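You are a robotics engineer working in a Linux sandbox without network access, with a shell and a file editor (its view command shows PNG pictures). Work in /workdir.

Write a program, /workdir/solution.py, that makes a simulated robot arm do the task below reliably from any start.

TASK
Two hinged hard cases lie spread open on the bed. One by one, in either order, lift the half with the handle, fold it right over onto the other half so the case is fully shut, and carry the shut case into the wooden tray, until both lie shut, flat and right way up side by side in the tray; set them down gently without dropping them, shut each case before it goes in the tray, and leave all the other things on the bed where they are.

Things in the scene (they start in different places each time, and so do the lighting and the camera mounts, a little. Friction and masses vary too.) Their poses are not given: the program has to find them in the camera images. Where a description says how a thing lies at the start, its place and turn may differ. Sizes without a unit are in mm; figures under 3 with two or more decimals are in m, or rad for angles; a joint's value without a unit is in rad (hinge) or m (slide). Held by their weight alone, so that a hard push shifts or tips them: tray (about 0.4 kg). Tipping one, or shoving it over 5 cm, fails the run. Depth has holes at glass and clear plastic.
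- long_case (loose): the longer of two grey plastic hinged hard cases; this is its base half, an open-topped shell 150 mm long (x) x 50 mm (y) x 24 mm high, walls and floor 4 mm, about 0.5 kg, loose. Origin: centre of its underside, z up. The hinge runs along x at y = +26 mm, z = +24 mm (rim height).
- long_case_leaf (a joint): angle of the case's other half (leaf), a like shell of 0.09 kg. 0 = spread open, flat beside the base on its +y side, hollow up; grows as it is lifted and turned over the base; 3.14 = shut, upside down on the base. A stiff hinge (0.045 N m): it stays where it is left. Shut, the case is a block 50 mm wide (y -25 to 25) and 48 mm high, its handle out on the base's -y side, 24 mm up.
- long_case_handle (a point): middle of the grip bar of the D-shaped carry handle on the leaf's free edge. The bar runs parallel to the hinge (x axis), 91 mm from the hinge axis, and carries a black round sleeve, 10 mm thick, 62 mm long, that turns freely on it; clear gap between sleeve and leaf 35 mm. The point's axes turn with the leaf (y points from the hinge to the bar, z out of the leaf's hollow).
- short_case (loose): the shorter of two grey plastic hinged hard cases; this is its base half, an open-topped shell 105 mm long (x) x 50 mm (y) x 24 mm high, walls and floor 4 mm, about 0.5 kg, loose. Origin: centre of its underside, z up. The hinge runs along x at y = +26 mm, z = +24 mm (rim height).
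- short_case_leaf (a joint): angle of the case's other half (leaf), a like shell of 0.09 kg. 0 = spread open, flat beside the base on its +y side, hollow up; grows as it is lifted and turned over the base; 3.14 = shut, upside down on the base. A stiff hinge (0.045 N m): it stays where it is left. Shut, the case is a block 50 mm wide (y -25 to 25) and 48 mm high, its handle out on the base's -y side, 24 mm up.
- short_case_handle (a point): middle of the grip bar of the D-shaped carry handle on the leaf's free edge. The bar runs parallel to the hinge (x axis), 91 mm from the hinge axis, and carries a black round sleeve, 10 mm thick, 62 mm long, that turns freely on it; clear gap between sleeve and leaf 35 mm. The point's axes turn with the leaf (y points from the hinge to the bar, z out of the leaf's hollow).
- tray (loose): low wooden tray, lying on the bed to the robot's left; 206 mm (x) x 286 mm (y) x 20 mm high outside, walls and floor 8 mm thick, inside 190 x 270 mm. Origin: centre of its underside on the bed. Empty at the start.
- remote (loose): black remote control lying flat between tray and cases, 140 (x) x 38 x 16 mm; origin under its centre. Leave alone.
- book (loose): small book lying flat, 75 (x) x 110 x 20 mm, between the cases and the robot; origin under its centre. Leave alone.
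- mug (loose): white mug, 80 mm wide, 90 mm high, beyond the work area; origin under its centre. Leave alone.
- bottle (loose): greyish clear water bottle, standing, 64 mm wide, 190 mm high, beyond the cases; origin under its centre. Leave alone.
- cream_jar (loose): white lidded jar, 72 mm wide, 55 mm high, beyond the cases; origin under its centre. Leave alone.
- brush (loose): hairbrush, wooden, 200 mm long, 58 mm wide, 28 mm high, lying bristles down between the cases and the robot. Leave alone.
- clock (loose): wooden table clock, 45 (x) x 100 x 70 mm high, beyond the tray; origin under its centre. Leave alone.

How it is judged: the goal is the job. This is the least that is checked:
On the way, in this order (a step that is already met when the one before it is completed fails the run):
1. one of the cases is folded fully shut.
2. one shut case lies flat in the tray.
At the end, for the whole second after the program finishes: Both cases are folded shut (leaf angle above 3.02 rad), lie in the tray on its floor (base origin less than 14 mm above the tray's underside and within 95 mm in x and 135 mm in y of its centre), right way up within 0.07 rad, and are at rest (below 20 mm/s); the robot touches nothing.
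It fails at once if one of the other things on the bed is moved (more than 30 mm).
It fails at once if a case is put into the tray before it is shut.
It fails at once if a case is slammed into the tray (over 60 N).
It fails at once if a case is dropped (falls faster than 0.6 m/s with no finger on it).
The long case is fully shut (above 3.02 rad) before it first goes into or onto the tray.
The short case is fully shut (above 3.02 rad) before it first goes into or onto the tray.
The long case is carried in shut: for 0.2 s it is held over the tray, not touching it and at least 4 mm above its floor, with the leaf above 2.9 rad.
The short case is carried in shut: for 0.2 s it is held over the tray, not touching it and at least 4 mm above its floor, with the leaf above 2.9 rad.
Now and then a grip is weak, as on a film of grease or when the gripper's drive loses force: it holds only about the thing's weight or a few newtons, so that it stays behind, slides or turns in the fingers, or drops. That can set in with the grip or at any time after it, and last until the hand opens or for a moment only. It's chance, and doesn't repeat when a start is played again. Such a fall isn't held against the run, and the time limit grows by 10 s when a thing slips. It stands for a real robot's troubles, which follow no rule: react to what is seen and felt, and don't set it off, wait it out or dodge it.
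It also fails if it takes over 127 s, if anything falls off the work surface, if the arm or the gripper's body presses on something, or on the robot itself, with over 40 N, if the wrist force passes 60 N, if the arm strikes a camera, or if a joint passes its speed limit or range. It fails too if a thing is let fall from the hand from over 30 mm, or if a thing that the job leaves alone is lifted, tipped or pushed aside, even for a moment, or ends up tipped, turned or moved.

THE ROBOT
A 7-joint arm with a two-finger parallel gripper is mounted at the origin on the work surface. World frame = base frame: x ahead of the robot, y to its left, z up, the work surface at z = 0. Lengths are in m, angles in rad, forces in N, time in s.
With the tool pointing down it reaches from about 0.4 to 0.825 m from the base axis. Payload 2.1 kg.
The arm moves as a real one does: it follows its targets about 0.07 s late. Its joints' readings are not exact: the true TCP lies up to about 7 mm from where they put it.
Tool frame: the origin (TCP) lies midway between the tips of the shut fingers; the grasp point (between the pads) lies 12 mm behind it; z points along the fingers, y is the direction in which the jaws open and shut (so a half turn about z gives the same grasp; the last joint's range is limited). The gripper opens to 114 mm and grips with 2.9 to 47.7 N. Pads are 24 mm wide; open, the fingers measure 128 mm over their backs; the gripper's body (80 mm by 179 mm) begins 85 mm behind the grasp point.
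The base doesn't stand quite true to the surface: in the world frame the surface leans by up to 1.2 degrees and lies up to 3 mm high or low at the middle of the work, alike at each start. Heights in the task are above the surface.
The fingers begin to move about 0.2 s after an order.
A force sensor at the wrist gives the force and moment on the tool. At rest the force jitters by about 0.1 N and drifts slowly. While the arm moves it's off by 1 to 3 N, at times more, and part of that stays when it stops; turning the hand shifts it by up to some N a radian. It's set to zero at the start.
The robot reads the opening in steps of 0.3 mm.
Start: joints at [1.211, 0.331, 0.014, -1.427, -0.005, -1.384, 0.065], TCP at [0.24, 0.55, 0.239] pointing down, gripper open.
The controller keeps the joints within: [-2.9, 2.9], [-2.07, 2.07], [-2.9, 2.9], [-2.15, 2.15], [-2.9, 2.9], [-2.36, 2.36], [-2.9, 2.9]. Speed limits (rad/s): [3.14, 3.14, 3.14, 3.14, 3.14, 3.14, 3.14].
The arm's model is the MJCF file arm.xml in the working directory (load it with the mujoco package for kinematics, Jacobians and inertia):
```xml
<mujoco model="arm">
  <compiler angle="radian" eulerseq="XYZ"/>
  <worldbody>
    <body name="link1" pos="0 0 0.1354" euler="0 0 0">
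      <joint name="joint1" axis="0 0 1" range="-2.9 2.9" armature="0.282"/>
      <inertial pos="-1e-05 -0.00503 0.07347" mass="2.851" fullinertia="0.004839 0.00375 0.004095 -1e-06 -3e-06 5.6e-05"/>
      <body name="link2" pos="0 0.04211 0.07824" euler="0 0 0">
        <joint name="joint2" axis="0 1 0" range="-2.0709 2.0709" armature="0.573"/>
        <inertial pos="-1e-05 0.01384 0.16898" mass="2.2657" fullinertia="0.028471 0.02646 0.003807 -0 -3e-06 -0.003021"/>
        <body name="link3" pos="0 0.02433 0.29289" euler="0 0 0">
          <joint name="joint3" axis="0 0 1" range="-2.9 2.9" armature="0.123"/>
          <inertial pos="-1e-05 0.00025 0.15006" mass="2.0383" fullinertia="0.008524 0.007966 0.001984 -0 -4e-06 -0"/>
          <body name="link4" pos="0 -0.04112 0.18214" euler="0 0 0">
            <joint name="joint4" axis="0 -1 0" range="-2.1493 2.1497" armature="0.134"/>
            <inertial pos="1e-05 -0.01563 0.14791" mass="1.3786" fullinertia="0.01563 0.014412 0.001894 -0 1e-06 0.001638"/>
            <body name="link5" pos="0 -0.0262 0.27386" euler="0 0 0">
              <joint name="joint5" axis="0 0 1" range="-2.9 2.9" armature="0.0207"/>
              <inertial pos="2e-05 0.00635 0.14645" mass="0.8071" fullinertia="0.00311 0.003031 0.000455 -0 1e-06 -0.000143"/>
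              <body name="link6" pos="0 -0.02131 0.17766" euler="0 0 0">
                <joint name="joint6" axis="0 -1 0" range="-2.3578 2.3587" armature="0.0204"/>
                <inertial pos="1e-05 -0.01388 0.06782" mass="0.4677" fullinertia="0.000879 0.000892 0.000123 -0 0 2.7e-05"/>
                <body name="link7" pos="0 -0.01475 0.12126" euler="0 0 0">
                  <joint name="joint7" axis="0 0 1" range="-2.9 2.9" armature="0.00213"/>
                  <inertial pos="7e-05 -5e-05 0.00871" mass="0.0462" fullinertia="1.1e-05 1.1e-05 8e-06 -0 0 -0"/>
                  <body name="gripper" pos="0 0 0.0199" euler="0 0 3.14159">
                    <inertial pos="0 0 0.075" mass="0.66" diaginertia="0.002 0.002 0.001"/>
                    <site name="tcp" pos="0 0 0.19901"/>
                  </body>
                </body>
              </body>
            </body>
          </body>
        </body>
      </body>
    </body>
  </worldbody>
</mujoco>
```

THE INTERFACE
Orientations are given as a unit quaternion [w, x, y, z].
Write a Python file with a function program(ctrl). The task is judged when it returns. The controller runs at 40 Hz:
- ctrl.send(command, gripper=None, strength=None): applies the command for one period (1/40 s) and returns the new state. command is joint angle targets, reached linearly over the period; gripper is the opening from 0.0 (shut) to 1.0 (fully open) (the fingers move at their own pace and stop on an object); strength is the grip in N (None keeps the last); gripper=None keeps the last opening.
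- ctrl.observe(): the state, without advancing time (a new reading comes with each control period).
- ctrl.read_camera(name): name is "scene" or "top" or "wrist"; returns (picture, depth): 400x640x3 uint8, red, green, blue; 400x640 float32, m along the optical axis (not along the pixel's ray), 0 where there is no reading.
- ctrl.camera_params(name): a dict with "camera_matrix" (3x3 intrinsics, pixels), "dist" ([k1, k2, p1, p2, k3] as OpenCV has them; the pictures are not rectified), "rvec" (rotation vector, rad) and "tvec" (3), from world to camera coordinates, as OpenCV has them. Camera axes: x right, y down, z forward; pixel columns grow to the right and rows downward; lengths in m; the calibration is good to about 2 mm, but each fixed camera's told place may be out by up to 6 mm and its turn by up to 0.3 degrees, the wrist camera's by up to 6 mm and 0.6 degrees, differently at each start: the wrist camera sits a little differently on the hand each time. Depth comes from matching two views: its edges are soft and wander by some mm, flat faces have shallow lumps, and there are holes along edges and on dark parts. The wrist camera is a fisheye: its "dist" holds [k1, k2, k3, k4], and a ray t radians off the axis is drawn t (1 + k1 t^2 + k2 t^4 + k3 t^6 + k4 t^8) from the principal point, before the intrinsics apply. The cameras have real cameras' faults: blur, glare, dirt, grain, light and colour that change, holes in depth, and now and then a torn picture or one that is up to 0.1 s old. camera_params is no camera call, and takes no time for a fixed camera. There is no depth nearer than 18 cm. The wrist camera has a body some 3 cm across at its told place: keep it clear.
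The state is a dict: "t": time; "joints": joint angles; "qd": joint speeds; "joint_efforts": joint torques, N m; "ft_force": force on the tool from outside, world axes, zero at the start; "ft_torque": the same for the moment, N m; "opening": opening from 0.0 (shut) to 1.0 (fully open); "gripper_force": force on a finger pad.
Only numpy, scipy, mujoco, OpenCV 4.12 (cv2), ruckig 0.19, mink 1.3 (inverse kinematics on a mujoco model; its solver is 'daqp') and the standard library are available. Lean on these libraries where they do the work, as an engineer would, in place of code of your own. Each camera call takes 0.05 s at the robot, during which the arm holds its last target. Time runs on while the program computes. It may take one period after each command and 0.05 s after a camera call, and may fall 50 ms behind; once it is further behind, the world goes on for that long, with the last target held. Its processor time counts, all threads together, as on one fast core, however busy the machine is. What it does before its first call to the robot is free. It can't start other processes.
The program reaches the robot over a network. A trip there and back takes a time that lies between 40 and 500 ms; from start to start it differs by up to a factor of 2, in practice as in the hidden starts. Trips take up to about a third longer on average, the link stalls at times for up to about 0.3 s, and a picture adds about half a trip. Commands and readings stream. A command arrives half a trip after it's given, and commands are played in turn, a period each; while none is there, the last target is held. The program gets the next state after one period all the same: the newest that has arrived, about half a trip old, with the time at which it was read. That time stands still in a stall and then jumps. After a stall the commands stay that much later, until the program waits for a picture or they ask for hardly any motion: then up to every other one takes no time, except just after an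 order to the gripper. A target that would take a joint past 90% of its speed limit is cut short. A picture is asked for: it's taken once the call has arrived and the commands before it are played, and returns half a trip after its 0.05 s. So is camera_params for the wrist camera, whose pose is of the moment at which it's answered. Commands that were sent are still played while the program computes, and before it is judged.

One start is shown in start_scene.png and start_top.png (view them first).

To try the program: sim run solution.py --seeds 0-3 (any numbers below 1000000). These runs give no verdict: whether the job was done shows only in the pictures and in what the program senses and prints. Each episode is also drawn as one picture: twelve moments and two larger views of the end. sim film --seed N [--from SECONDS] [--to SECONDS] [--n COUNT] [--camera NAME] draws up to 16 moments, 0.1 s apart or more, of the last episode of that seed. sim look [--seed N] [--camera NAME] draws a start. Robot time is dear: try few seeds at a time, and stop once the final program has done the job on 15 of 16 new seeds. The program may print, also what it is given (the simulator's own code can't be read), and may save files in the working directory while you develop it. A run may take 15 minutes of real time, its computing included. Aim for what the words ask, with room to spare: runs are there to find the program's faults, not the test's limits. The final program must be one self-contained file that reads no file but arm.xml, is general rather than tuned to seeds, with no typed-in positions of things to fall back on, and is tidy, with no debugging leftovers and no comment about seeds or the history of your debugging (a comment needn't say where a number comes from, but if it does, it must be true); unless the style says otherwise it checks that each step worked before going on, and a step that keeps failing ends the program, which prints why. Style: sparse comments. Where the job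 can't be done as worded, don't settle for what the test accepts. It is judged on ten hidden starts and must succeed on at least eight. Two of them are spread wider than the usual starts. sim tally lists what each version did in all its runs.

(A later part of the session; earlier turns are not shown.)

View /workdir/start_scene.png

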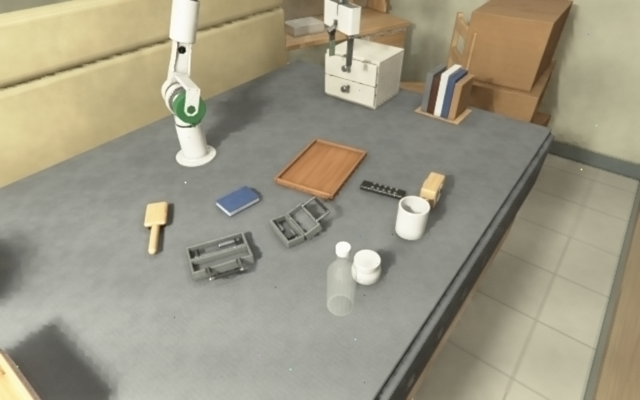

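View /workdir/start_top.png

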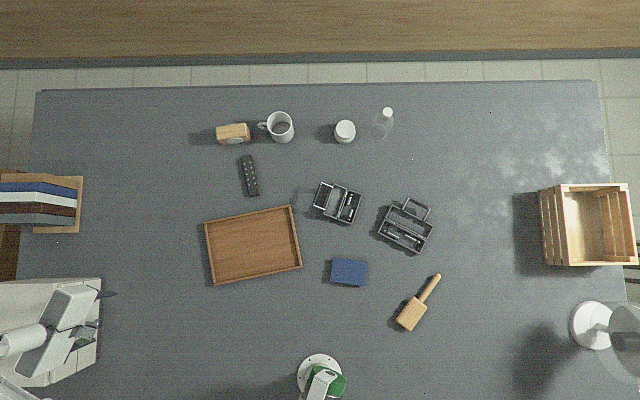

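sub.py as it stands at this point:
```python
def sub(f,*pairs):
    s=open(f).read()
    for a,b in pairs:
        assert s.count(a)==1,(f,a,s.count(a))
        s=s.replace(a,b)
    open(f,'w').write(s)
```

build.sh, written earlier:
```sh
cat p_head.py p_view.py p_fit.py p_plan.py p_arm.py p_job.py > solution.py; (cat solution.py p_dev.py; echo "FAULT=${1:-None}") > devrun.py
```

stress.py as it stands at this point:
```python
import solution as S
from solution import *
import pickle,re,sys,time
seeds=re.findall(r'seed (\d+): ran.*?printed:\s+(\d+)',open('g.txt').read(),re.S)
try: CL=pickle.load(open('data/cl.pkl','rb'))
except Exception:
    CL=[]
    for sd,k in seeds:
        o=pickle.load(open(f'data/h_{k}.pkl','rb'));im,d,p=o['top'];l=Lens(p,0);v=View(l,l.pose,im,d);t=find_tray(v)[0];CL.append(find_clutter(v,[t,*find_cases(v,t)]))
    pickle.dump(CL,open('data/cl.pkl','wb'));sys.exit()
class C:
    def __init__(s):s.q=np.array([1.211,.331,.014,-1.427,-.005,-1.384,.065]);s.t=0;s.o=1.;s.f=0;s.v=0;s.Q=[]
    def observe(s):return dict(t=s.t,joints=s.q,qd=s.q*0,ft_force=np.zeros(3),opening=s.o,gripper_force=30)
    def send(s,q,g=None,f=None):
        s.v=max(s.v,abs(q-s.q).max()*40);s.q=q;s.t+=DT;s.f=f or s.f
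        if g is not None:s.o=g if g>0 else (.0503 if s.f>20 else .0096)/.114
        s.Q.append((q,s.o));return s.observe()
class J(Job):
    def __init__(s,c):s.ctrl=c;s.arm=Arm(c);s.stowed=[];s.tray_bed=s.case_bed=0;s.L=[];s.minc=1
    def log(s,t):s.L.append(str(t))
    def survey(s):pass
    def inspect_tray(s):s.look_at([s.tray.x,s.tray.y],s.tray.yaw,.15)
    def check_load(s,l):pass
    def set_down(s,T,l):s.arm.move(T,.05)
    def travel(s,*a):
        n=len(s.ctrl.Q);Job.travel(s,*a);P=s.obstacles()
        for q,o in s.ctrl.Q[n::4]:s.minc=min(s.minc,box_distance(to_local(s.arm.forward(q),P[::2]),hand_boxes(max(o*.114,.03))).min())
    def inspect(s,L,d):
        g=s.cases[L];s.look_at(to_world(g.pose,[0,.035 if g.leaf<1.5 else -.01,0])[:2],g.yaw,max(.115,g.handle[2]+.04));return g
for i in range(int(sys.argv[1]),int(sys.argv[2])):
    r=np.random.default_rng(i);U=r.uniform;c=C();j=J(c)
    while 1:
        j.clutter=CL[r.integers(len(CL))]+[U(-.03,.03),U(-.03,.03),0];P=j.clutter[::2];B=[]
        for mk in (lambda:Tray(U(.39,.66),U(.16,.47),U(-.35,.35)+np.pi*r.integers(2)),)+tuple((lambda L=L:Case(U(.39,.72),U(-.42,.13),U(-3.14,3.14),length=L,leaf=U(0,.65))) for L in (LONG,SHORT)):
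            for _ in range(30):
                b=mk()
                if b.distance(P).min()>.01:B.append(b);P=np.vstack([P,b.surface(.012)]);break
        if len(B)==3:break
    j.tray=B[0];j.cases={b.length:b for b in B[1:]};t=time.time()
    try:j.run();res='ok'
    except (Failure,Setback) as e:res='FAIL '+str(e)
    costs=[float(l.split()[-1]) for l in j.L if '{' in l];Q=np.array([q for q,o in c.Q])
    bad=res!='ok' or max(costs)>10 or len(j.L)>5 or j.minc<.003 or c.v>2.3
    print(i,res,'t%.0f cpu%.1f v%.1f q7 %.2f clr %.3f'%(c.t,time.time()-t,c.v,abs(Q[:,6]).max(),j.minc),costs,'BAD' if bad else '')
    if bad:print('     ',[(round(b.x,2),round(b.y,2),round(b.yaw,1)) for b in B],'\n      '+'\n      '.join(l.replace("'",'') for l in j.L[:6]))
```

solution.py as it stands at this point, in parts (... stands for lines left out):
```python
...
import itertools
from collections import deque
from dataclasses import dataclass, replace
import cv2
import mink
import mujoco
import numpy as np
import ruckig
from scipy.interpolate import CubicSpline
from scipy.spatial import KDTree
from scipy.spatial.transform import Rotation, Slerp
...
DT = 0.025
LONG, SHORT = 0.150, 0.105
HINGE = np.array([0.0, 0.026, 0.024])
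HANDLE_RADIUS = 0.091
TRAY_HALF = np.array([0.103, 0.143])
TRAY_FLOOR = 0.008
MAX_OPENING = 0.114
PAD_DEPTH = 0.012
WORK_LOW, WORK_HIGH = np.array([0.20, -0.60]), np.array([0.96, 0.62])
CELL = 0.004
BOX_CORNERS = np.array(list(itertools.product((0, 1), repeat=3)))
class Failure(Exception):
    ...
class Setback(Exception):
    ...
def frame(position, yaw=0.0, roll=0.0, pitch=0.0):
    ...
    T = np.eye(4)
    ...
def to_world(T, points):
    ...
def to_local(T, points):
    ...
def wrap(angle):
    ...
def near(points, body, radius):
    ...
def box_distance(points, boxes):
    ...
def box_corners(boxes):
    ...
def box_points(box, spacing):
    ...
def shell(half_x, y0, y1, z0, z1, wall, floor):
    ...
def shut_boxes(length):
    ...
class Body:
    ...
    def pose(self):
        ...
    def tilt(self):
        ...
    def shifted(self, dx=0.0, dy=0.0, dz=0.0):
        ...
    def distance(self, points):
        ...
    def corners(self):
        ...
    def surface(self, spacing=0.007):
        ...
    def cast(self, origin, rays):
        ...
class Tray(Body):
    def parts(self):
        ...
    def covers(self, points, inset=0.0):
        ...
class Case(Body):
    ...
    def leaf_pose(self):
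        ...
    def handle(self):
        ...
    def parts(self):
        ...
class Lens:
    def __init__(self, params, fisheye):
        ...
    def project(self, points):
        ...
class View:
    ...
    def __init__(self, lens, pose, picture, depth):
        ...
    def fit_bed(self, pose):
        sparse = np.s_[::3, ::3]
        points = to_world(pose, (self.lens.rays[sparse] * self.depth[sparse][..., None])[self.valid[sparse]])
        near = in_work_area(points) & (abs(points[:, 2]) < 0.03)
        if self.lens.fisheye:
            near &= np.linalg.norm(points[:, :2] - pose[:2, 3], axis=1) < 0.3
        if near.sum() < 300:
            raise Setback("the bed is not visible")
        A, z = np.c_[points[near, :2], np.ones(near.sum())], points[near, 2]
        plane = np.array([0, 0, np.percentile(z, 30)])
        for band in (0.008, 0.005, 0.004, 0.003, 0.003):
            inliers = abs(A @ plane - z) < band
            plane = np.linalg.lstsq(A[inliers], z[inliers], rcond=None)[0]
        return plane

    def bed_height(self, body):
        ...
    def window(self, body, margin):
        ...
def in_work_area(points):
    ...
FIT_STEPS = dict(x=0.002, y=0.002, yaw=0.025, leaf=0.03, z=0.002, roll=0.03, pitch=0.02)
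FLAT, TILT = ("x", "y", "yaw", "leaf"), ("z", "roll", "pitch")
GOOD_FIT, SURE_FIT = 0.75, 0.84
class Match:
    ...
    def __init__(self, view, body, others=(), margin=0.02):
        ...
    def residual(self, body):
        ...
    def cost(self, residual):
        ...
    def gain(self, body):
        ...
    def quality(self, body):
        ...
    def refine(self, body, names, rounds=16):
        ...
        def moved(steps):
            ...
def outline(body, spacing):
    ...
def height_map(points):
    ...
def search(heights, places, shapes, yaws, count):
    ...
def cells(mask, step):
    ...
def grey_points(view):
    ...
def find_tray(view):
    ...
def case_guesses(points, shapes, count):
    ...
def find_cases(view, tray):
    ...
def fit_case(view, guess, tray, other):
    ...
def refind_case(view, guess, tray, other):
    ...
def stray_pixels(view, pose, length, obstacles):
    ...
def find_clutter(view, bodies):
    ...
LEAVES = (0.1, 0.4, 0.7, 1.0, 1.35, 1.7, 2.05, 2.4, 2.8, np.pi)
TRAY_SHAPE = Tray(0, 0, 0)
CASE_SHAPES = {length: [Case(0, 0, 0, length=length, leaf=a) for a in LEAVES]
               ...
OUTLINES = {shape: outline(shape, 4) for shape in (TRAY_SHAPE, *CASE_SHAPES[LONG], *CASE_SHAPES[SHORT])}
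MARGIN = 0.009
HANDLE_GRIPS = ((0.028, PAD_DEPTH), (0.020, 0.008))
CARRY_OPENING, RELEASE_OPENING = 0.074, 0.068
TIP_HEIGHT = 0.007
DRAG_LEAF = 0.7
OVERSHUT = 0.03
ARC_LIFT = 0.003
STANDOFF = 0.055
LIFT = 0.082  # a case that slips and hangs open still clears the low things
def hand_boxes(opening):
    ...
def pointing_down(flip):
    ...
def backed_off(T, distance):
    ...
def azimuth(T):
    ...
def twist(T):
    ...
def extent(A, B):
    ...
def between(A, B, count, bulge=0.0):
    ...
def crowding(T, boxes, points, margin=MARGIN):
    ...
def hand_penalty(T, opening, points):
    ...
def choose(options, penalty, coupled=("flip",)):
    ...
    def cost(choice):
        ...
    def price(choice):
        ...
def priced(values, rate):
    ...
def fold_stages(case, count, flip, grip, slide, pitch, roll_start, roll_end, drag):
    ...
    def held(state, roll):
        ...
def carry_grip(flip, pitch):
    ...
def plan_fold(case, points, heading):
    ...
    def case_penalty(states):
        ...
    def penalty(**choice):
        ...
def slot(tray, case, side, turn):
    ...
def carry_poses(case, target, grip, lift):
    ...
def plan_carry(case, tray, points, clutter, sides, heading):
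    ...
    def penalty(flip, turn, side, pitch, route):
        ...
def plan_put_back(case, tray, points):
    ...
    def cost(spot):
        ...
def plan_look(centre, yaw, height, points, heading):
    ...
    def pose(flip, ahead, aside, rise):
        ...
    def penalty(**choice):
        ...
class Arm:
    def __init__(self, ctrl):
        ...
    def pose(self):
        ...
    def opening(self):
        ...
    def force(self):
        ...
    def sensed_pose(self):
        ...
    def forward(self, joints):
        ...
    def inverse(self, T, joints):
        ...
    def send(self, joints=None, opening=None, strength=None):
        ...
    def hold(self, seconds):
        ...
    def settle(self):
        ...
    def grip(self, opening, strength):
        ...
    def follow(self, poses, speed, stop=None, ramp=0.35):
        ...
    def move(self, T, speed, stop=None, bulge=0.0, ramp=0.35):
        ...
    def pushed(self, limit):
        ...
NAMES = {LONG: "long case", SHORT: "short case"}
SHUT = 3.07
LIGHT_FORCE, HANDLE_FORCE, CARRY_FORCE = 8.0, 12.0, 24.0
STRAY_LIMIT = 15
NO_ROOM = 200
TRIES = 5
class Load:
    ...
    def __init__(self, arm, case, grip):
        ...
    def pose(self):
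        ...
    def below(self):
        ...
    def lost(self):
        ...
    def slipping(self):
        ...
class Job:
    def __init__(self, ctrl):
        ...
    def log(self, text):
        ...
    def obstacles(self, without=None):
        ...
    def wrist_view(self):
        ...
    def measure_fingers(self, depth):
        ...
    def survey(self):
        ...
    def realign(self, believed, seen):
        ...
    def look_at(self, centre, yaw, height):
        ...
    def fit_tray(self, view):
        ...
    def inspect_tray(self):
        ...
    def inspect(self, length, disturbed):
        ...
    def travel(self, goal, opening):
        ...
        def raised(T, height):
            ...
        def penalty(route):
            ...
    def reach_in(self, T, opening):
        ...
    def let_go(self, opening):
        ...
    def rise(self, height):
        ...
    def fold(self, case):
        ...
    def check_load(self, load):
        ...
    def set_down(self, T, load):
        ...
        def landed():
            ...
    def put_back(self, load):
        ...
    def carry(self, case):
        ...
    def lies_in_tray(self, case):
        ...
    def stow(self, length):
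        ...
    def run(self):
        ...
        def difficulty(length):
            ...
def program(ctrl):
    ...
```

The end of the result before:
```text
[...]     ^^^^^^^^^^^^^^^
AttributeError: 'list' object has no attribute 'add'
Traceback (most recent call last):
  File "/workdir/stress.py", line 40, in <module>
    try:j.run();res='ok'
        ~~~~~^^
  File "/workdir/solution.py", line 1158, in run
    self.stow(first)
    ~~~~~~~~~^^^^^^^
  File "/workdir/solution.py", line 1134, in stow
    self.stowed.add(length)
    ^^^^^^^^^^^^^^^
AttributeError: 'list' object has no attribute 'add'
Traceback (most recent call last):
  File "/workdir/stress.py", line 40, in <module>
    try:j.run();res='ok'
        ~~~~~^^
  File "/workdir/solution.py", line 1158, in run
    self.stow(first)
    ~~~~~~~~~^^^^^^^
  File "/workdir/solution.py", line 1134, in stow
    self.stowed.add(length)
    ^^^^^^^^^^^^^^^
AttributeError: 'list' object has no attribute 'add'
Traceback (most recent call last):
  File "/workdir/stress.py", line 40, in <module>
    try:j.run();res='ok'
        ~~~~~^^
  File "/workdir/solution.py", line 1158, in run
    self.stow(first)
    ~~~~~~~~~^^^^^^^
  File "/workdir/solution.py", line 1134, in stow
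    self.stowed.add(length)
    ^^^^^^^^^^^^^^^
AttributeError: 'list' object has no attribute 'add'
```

```bash
cd /workdir; python - <<'E'
from sub import sub
sub('p_view.py',('''        near = in_work_area(points) & (abs(points[:, 2]) < 0.03)
        if self.lens.fisheye:
            near &= np''','''        low = in_work_area(points) & (abs(points[:, 2]) < 0.03)
        if self.lens.fisheye:
            low &= np'''),('if near.sum() < 300','if low.sum() < 300'),('np.c_[points[near, :2], np.ones(near.sum())], points[near, 2]','np.c_[points[low, :2], np.ones(low.sum())], points[low, 2]'))
sub('stress.py',('s.stowed=[]','s.stowed=set()'),("costs=[float(l.split()[-1]) for l in j.L if '{' in l]","costs=CO[2:];CO.clear()"),('class C:','''CO=[]
def wr(f):
    def g(*a):
        r=f(*a);CO.append(round(float(r[1]),1));return r
    return g
S.plan_fold=wr(S.plan_fold);S.plan_carry=wr(S.plan_carry)
class C:'''))
E
sh build.sh; export OMP_NUM_THREADS=1 OPENBLAS_NUM_THREADS=1; for k in 0 1 2 3; do python stress.py $((k*30+60)) $((k*30+90)) > s$k.txt & done; wait; cat s?.txt | grep -c ' ok'; cat s?.txt | grep -E 'BAD' | cut -c1-170; wc -l solution.py
```

```bash
cd /workdir; sim run solution.py --seeds 1000-1005 > f1.txt 2>&1; sed "s/'//g" f1.txt | grep -vE 'folding|carrying|printed' | cut -c1-130; sim film --seed 1000 --camera top --n 2
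```

```text
120
104 ok t50 cpu10.0 v1.6 q7 2.88 clr 0.006 [19.2, 0.9, 3.0, 3.1] BAD
127 ok t57 cpu9.6 v1.6 q7 2.38 clr 0.010 [0.0, 4.5, 10.9, 7.9] BAD
1168 solution.py
```

```text
seed 1000: ran (65.28 s, 2.46 s of it while the program computed)
  peaks (forces smoothed over 0.04 s; joint_speed as a share of its limit): {wrist_N: 11.29, joint_speed: 0.27}
       6.0 s  short case at (0.604, -0.020, 0.000), yaw -0.51, tilt 0.00, leaf 0.44, fit 0.88
      16.8 s  short case at (0.606, -0.015, 0.000), yaw -0.51, tilt 0.00, leaf 3.15, fit 0.95
      31.7 s  short case at (0.407, 0.309, 0.008), yaw -0.11, tilt 0.00, leaf 3.15, fit 0.94
      34.3 s  long case at (0.618, -0.183, 0.000), yaw 1.62, tilt 0.00, leaf 0.61, fit 0.88
      46.7 s  long case at (0.550, -0.186, 0.000), yaw 1.62, tilt 0.00, leaf 3.13, fit 0.95
      62.4 s  long case at (0.391, 0.146, 0.008), yaw 3.03, tilt 0.00, leaf 3.14, fit 0.96
      63.8 s  short case at (0.407, 0.310, 0.008), yaw -0.12, tilt 0.00, leaf 3.15, fit 0.93
      63.8 s  both cases lie shut in the tray
seed 1001: ran (69.48 s, 1.49 s of it while the program computed)
  peaks (forces smoothed over 0.04 s; joint_speed as a share of its limit): {wrist_N: 13.11, joint_speed: 0.53}
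       6.7 s  short case at (0.598, -0.124, 0.000), yaw -2.33, tilt 0.00, leaf 0.49, fit 0.86
      17.6 s  short case at (0.600, -0.125, 0.000), yaw -2.32, tilt 0.00, leaf 3.13, fit 0.94
      33.7 s  short case at (0.425, 0.374, 0.008), yaw -0.02, tilt 0.00, leaf 3.13, fit 0.94
      37.2 s  long case at (0.515, -0.325, 0.000), yaw 3.14, tilt 0.00, leaf 0.62, fit 0.89
      47.9 s  long case at (0.515, -0.329, 0.000), yaw -3.14, tilt 0.00, leaf 3.13, fit 0.95
      66.3 s  long case at (0.414, 0.240, 0.008), yaw -0.02, tilt 0.00, leaf 3.14, fit 0.93
      67.9 s  short case at (0.417, 0.376, 0.008), yaw -0.01, tilt 0.00, leaf 3.14, fit 0.94
      67.9 s  both cases lie shut in the tray
seed 1002: ran (73.13 s, 2.72 s of it while the program computed)
  peaks (forces smoothed over 0.04 s; joint_speed as a share of its limit): {wrist_N: 15.52, joint_speed: 0.53}
       6.6 s  long case at (0.529, -0.123, 0.000), yaw 0.39, tilt 0.00, leaf 0.60, fit 0.87
      17.9 s  long case at (0.533, -0.125, 0.000), yaw 0.40, tilt 0.00, leaf 3.14, fit 0.95
      35.0 s  long case at (0.384, 0.300, 0.008), yaw 3.09, tilt 0.00, leaf 3.14, fit 0.94
      38.4 s  short case at (0.421, -0.316, 0.000), yaw -2.60, tilt 0.00, leaf 0.23, fit 0.86
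      50.0 s  short case at (0.422, -0.321, 0.000), yaw -2.58, tilt 0.00, leaf 3.13, fit 0.93
      69.9 s  short case at (0.374, 0.197, 0.008), yaw -0.06, tilt 0.00, leaf 3.13, fit 0.91
      71.5 s  long case at (0.381, 0.302, 0.008), yaw 3.09, tilt 0.00, leaf 3.12, fit 0.96
      71.5 s  both cases lie shut in the tray
seed 1003: ran (72.12 s, 2.05 s of it while the program computed)
  peaks (forces smoothed over 0.04 s; joint_speed as a share of its limit): {wrist_N: 16.73, joint_speed: 0.49}
       6.8 s  short case at (0.699, -0.104, 0.000), yaw 2.61, tilt 0.00, leaf 0.29, fit 0.87
      18.2 s  short case at (0.699, -0.104, 0.000), yaw 2.62, tilt 0.00, leaf 3.13, fit 0.93
      35.6 s  short case at (0.353, 0.460, 0.008), yaw -3.08, tilt 0.00, leaf 3.13, fit 0.94
      39.5 s  long case at (0.538, -0.372, 0.000), yaw 0.95, tilt 0.00, leaf 0.55, fit 0.89
      50.6 s  long case at (0.541, -0.371, 0.000), yaw 0.96, tilt 0.00, leaf 3.13, fit 0.95
      68.7 s  long case at (0.365, 0.325, 0.008), yaw -3.05, tilt 0.00, leaf 3.12, fit 0.96
      70.5 s  short case at (0.351, 0.459, 0.008), yaw -3.06, tilt 0.00, leaf 3.13, fit 0.95
      70.5 s  both cases lie shut in the tray
seed 1004: ran (62.41 s, 1.08 s of it while the program computed)
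  peaks (forces smoothed over 0.04 s; joint_speed as a share of its limit): {wrist_N: 9.82, joint_speed: 0.25}
       5.5 s  long case at (0.542, 0.022, 0.000), yaw 2.21, tilt 0.00, leaf 0.35, fit 0.88
      16.3 s  long case at (0.543, 0.022, 0.000), yaw 2.20, tilt 0.00, leaf 3.13, fit 0.94
      30.9 s  long case at (0.573, 0.348, 0.008), yaw 3.10, tilt 0.00, leaf 3.13, fit 0.95
      33.5 s  short case at (0.565, -0.190, 0.000), yaw -0.86, tilt 0.00, leaf 0.24, fit 0.87
      44.4 s  short case at (0.568, -0.186, 0.000), yaw -0.84, tilt 0.00, leaf 3.13, fit 0.93
      59.4 s  short case at (0.569, 0.242, 0.008), yaw -0.04, tilt 0.00, leaf 3.13, fit 0.94
      60.9 s  long case at (0.572, 0.346, 0.008), yaw 3.10, tilt 0.00, leaf 3.13, fit 0.96
      60.9 s  both cases lie shut in the tray
seed 1005: ran (67.11 s, 2.15 s of it while the program computed)
  peaks (forces smoothed over 0.04 s; joint_speed as a share of its limit): {wrist_N: 10.15, joint_speed: 0.27}
       6.5 s  long case at (0.567, -0.083, 0.000), yaw -3.08, tilt 0.00, leaf 0.35, fit 0.88
      17.5 s  long case at (0.566, -0.088, 0.000), yaw -3.08, tilt 0.00, leaf 3.14, fit 0.96
      32.9 s  long case at (0.458, 0.386, 0.008), yaw -3.10, tilt 0.00, leaf 3.14, fit 0.95
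      36.6 s  short case at (0.588, -0.387, 0.000), yaw 0.05, tilt 0.00, leaf 0.31, fit 0.87
      47.6 s  short case at (0.593, -0.386, 0.000), yaw 0.04, tilt 0.00, leaf 3.14, fit 0.94
      64.0 s  short case at (0.458, 0.280, 0.008), yaw 0.07, tilt 0.00, leaf 3.14, fit 0.93
      65.6 s  long case at (0.456, 0.385, 0.008), yaw -3.10, tilt 0.00, leaf 3.14, fit 0.95
      65.6 s  both cases lie shut in the tray
seed 1000 drawn, picture: /workdir/pics/film_48_1000.png
seed 1001 drawn, picture: /workdir/pics/film_48_1001.png
seed 1002 drawn, picture: /workdir/pics/film_48_1002.png
seed 1003 drawn, picture: /workdir/pics/film_48_1003.png
seed 1004 drawn, picture: /workdir/pics/film_48_1004.png
seed 1005 drawn, picture: /workdir/pics/film_48_1005.png
6 run
picture: /workdir/pics/part_3_1000.png
```

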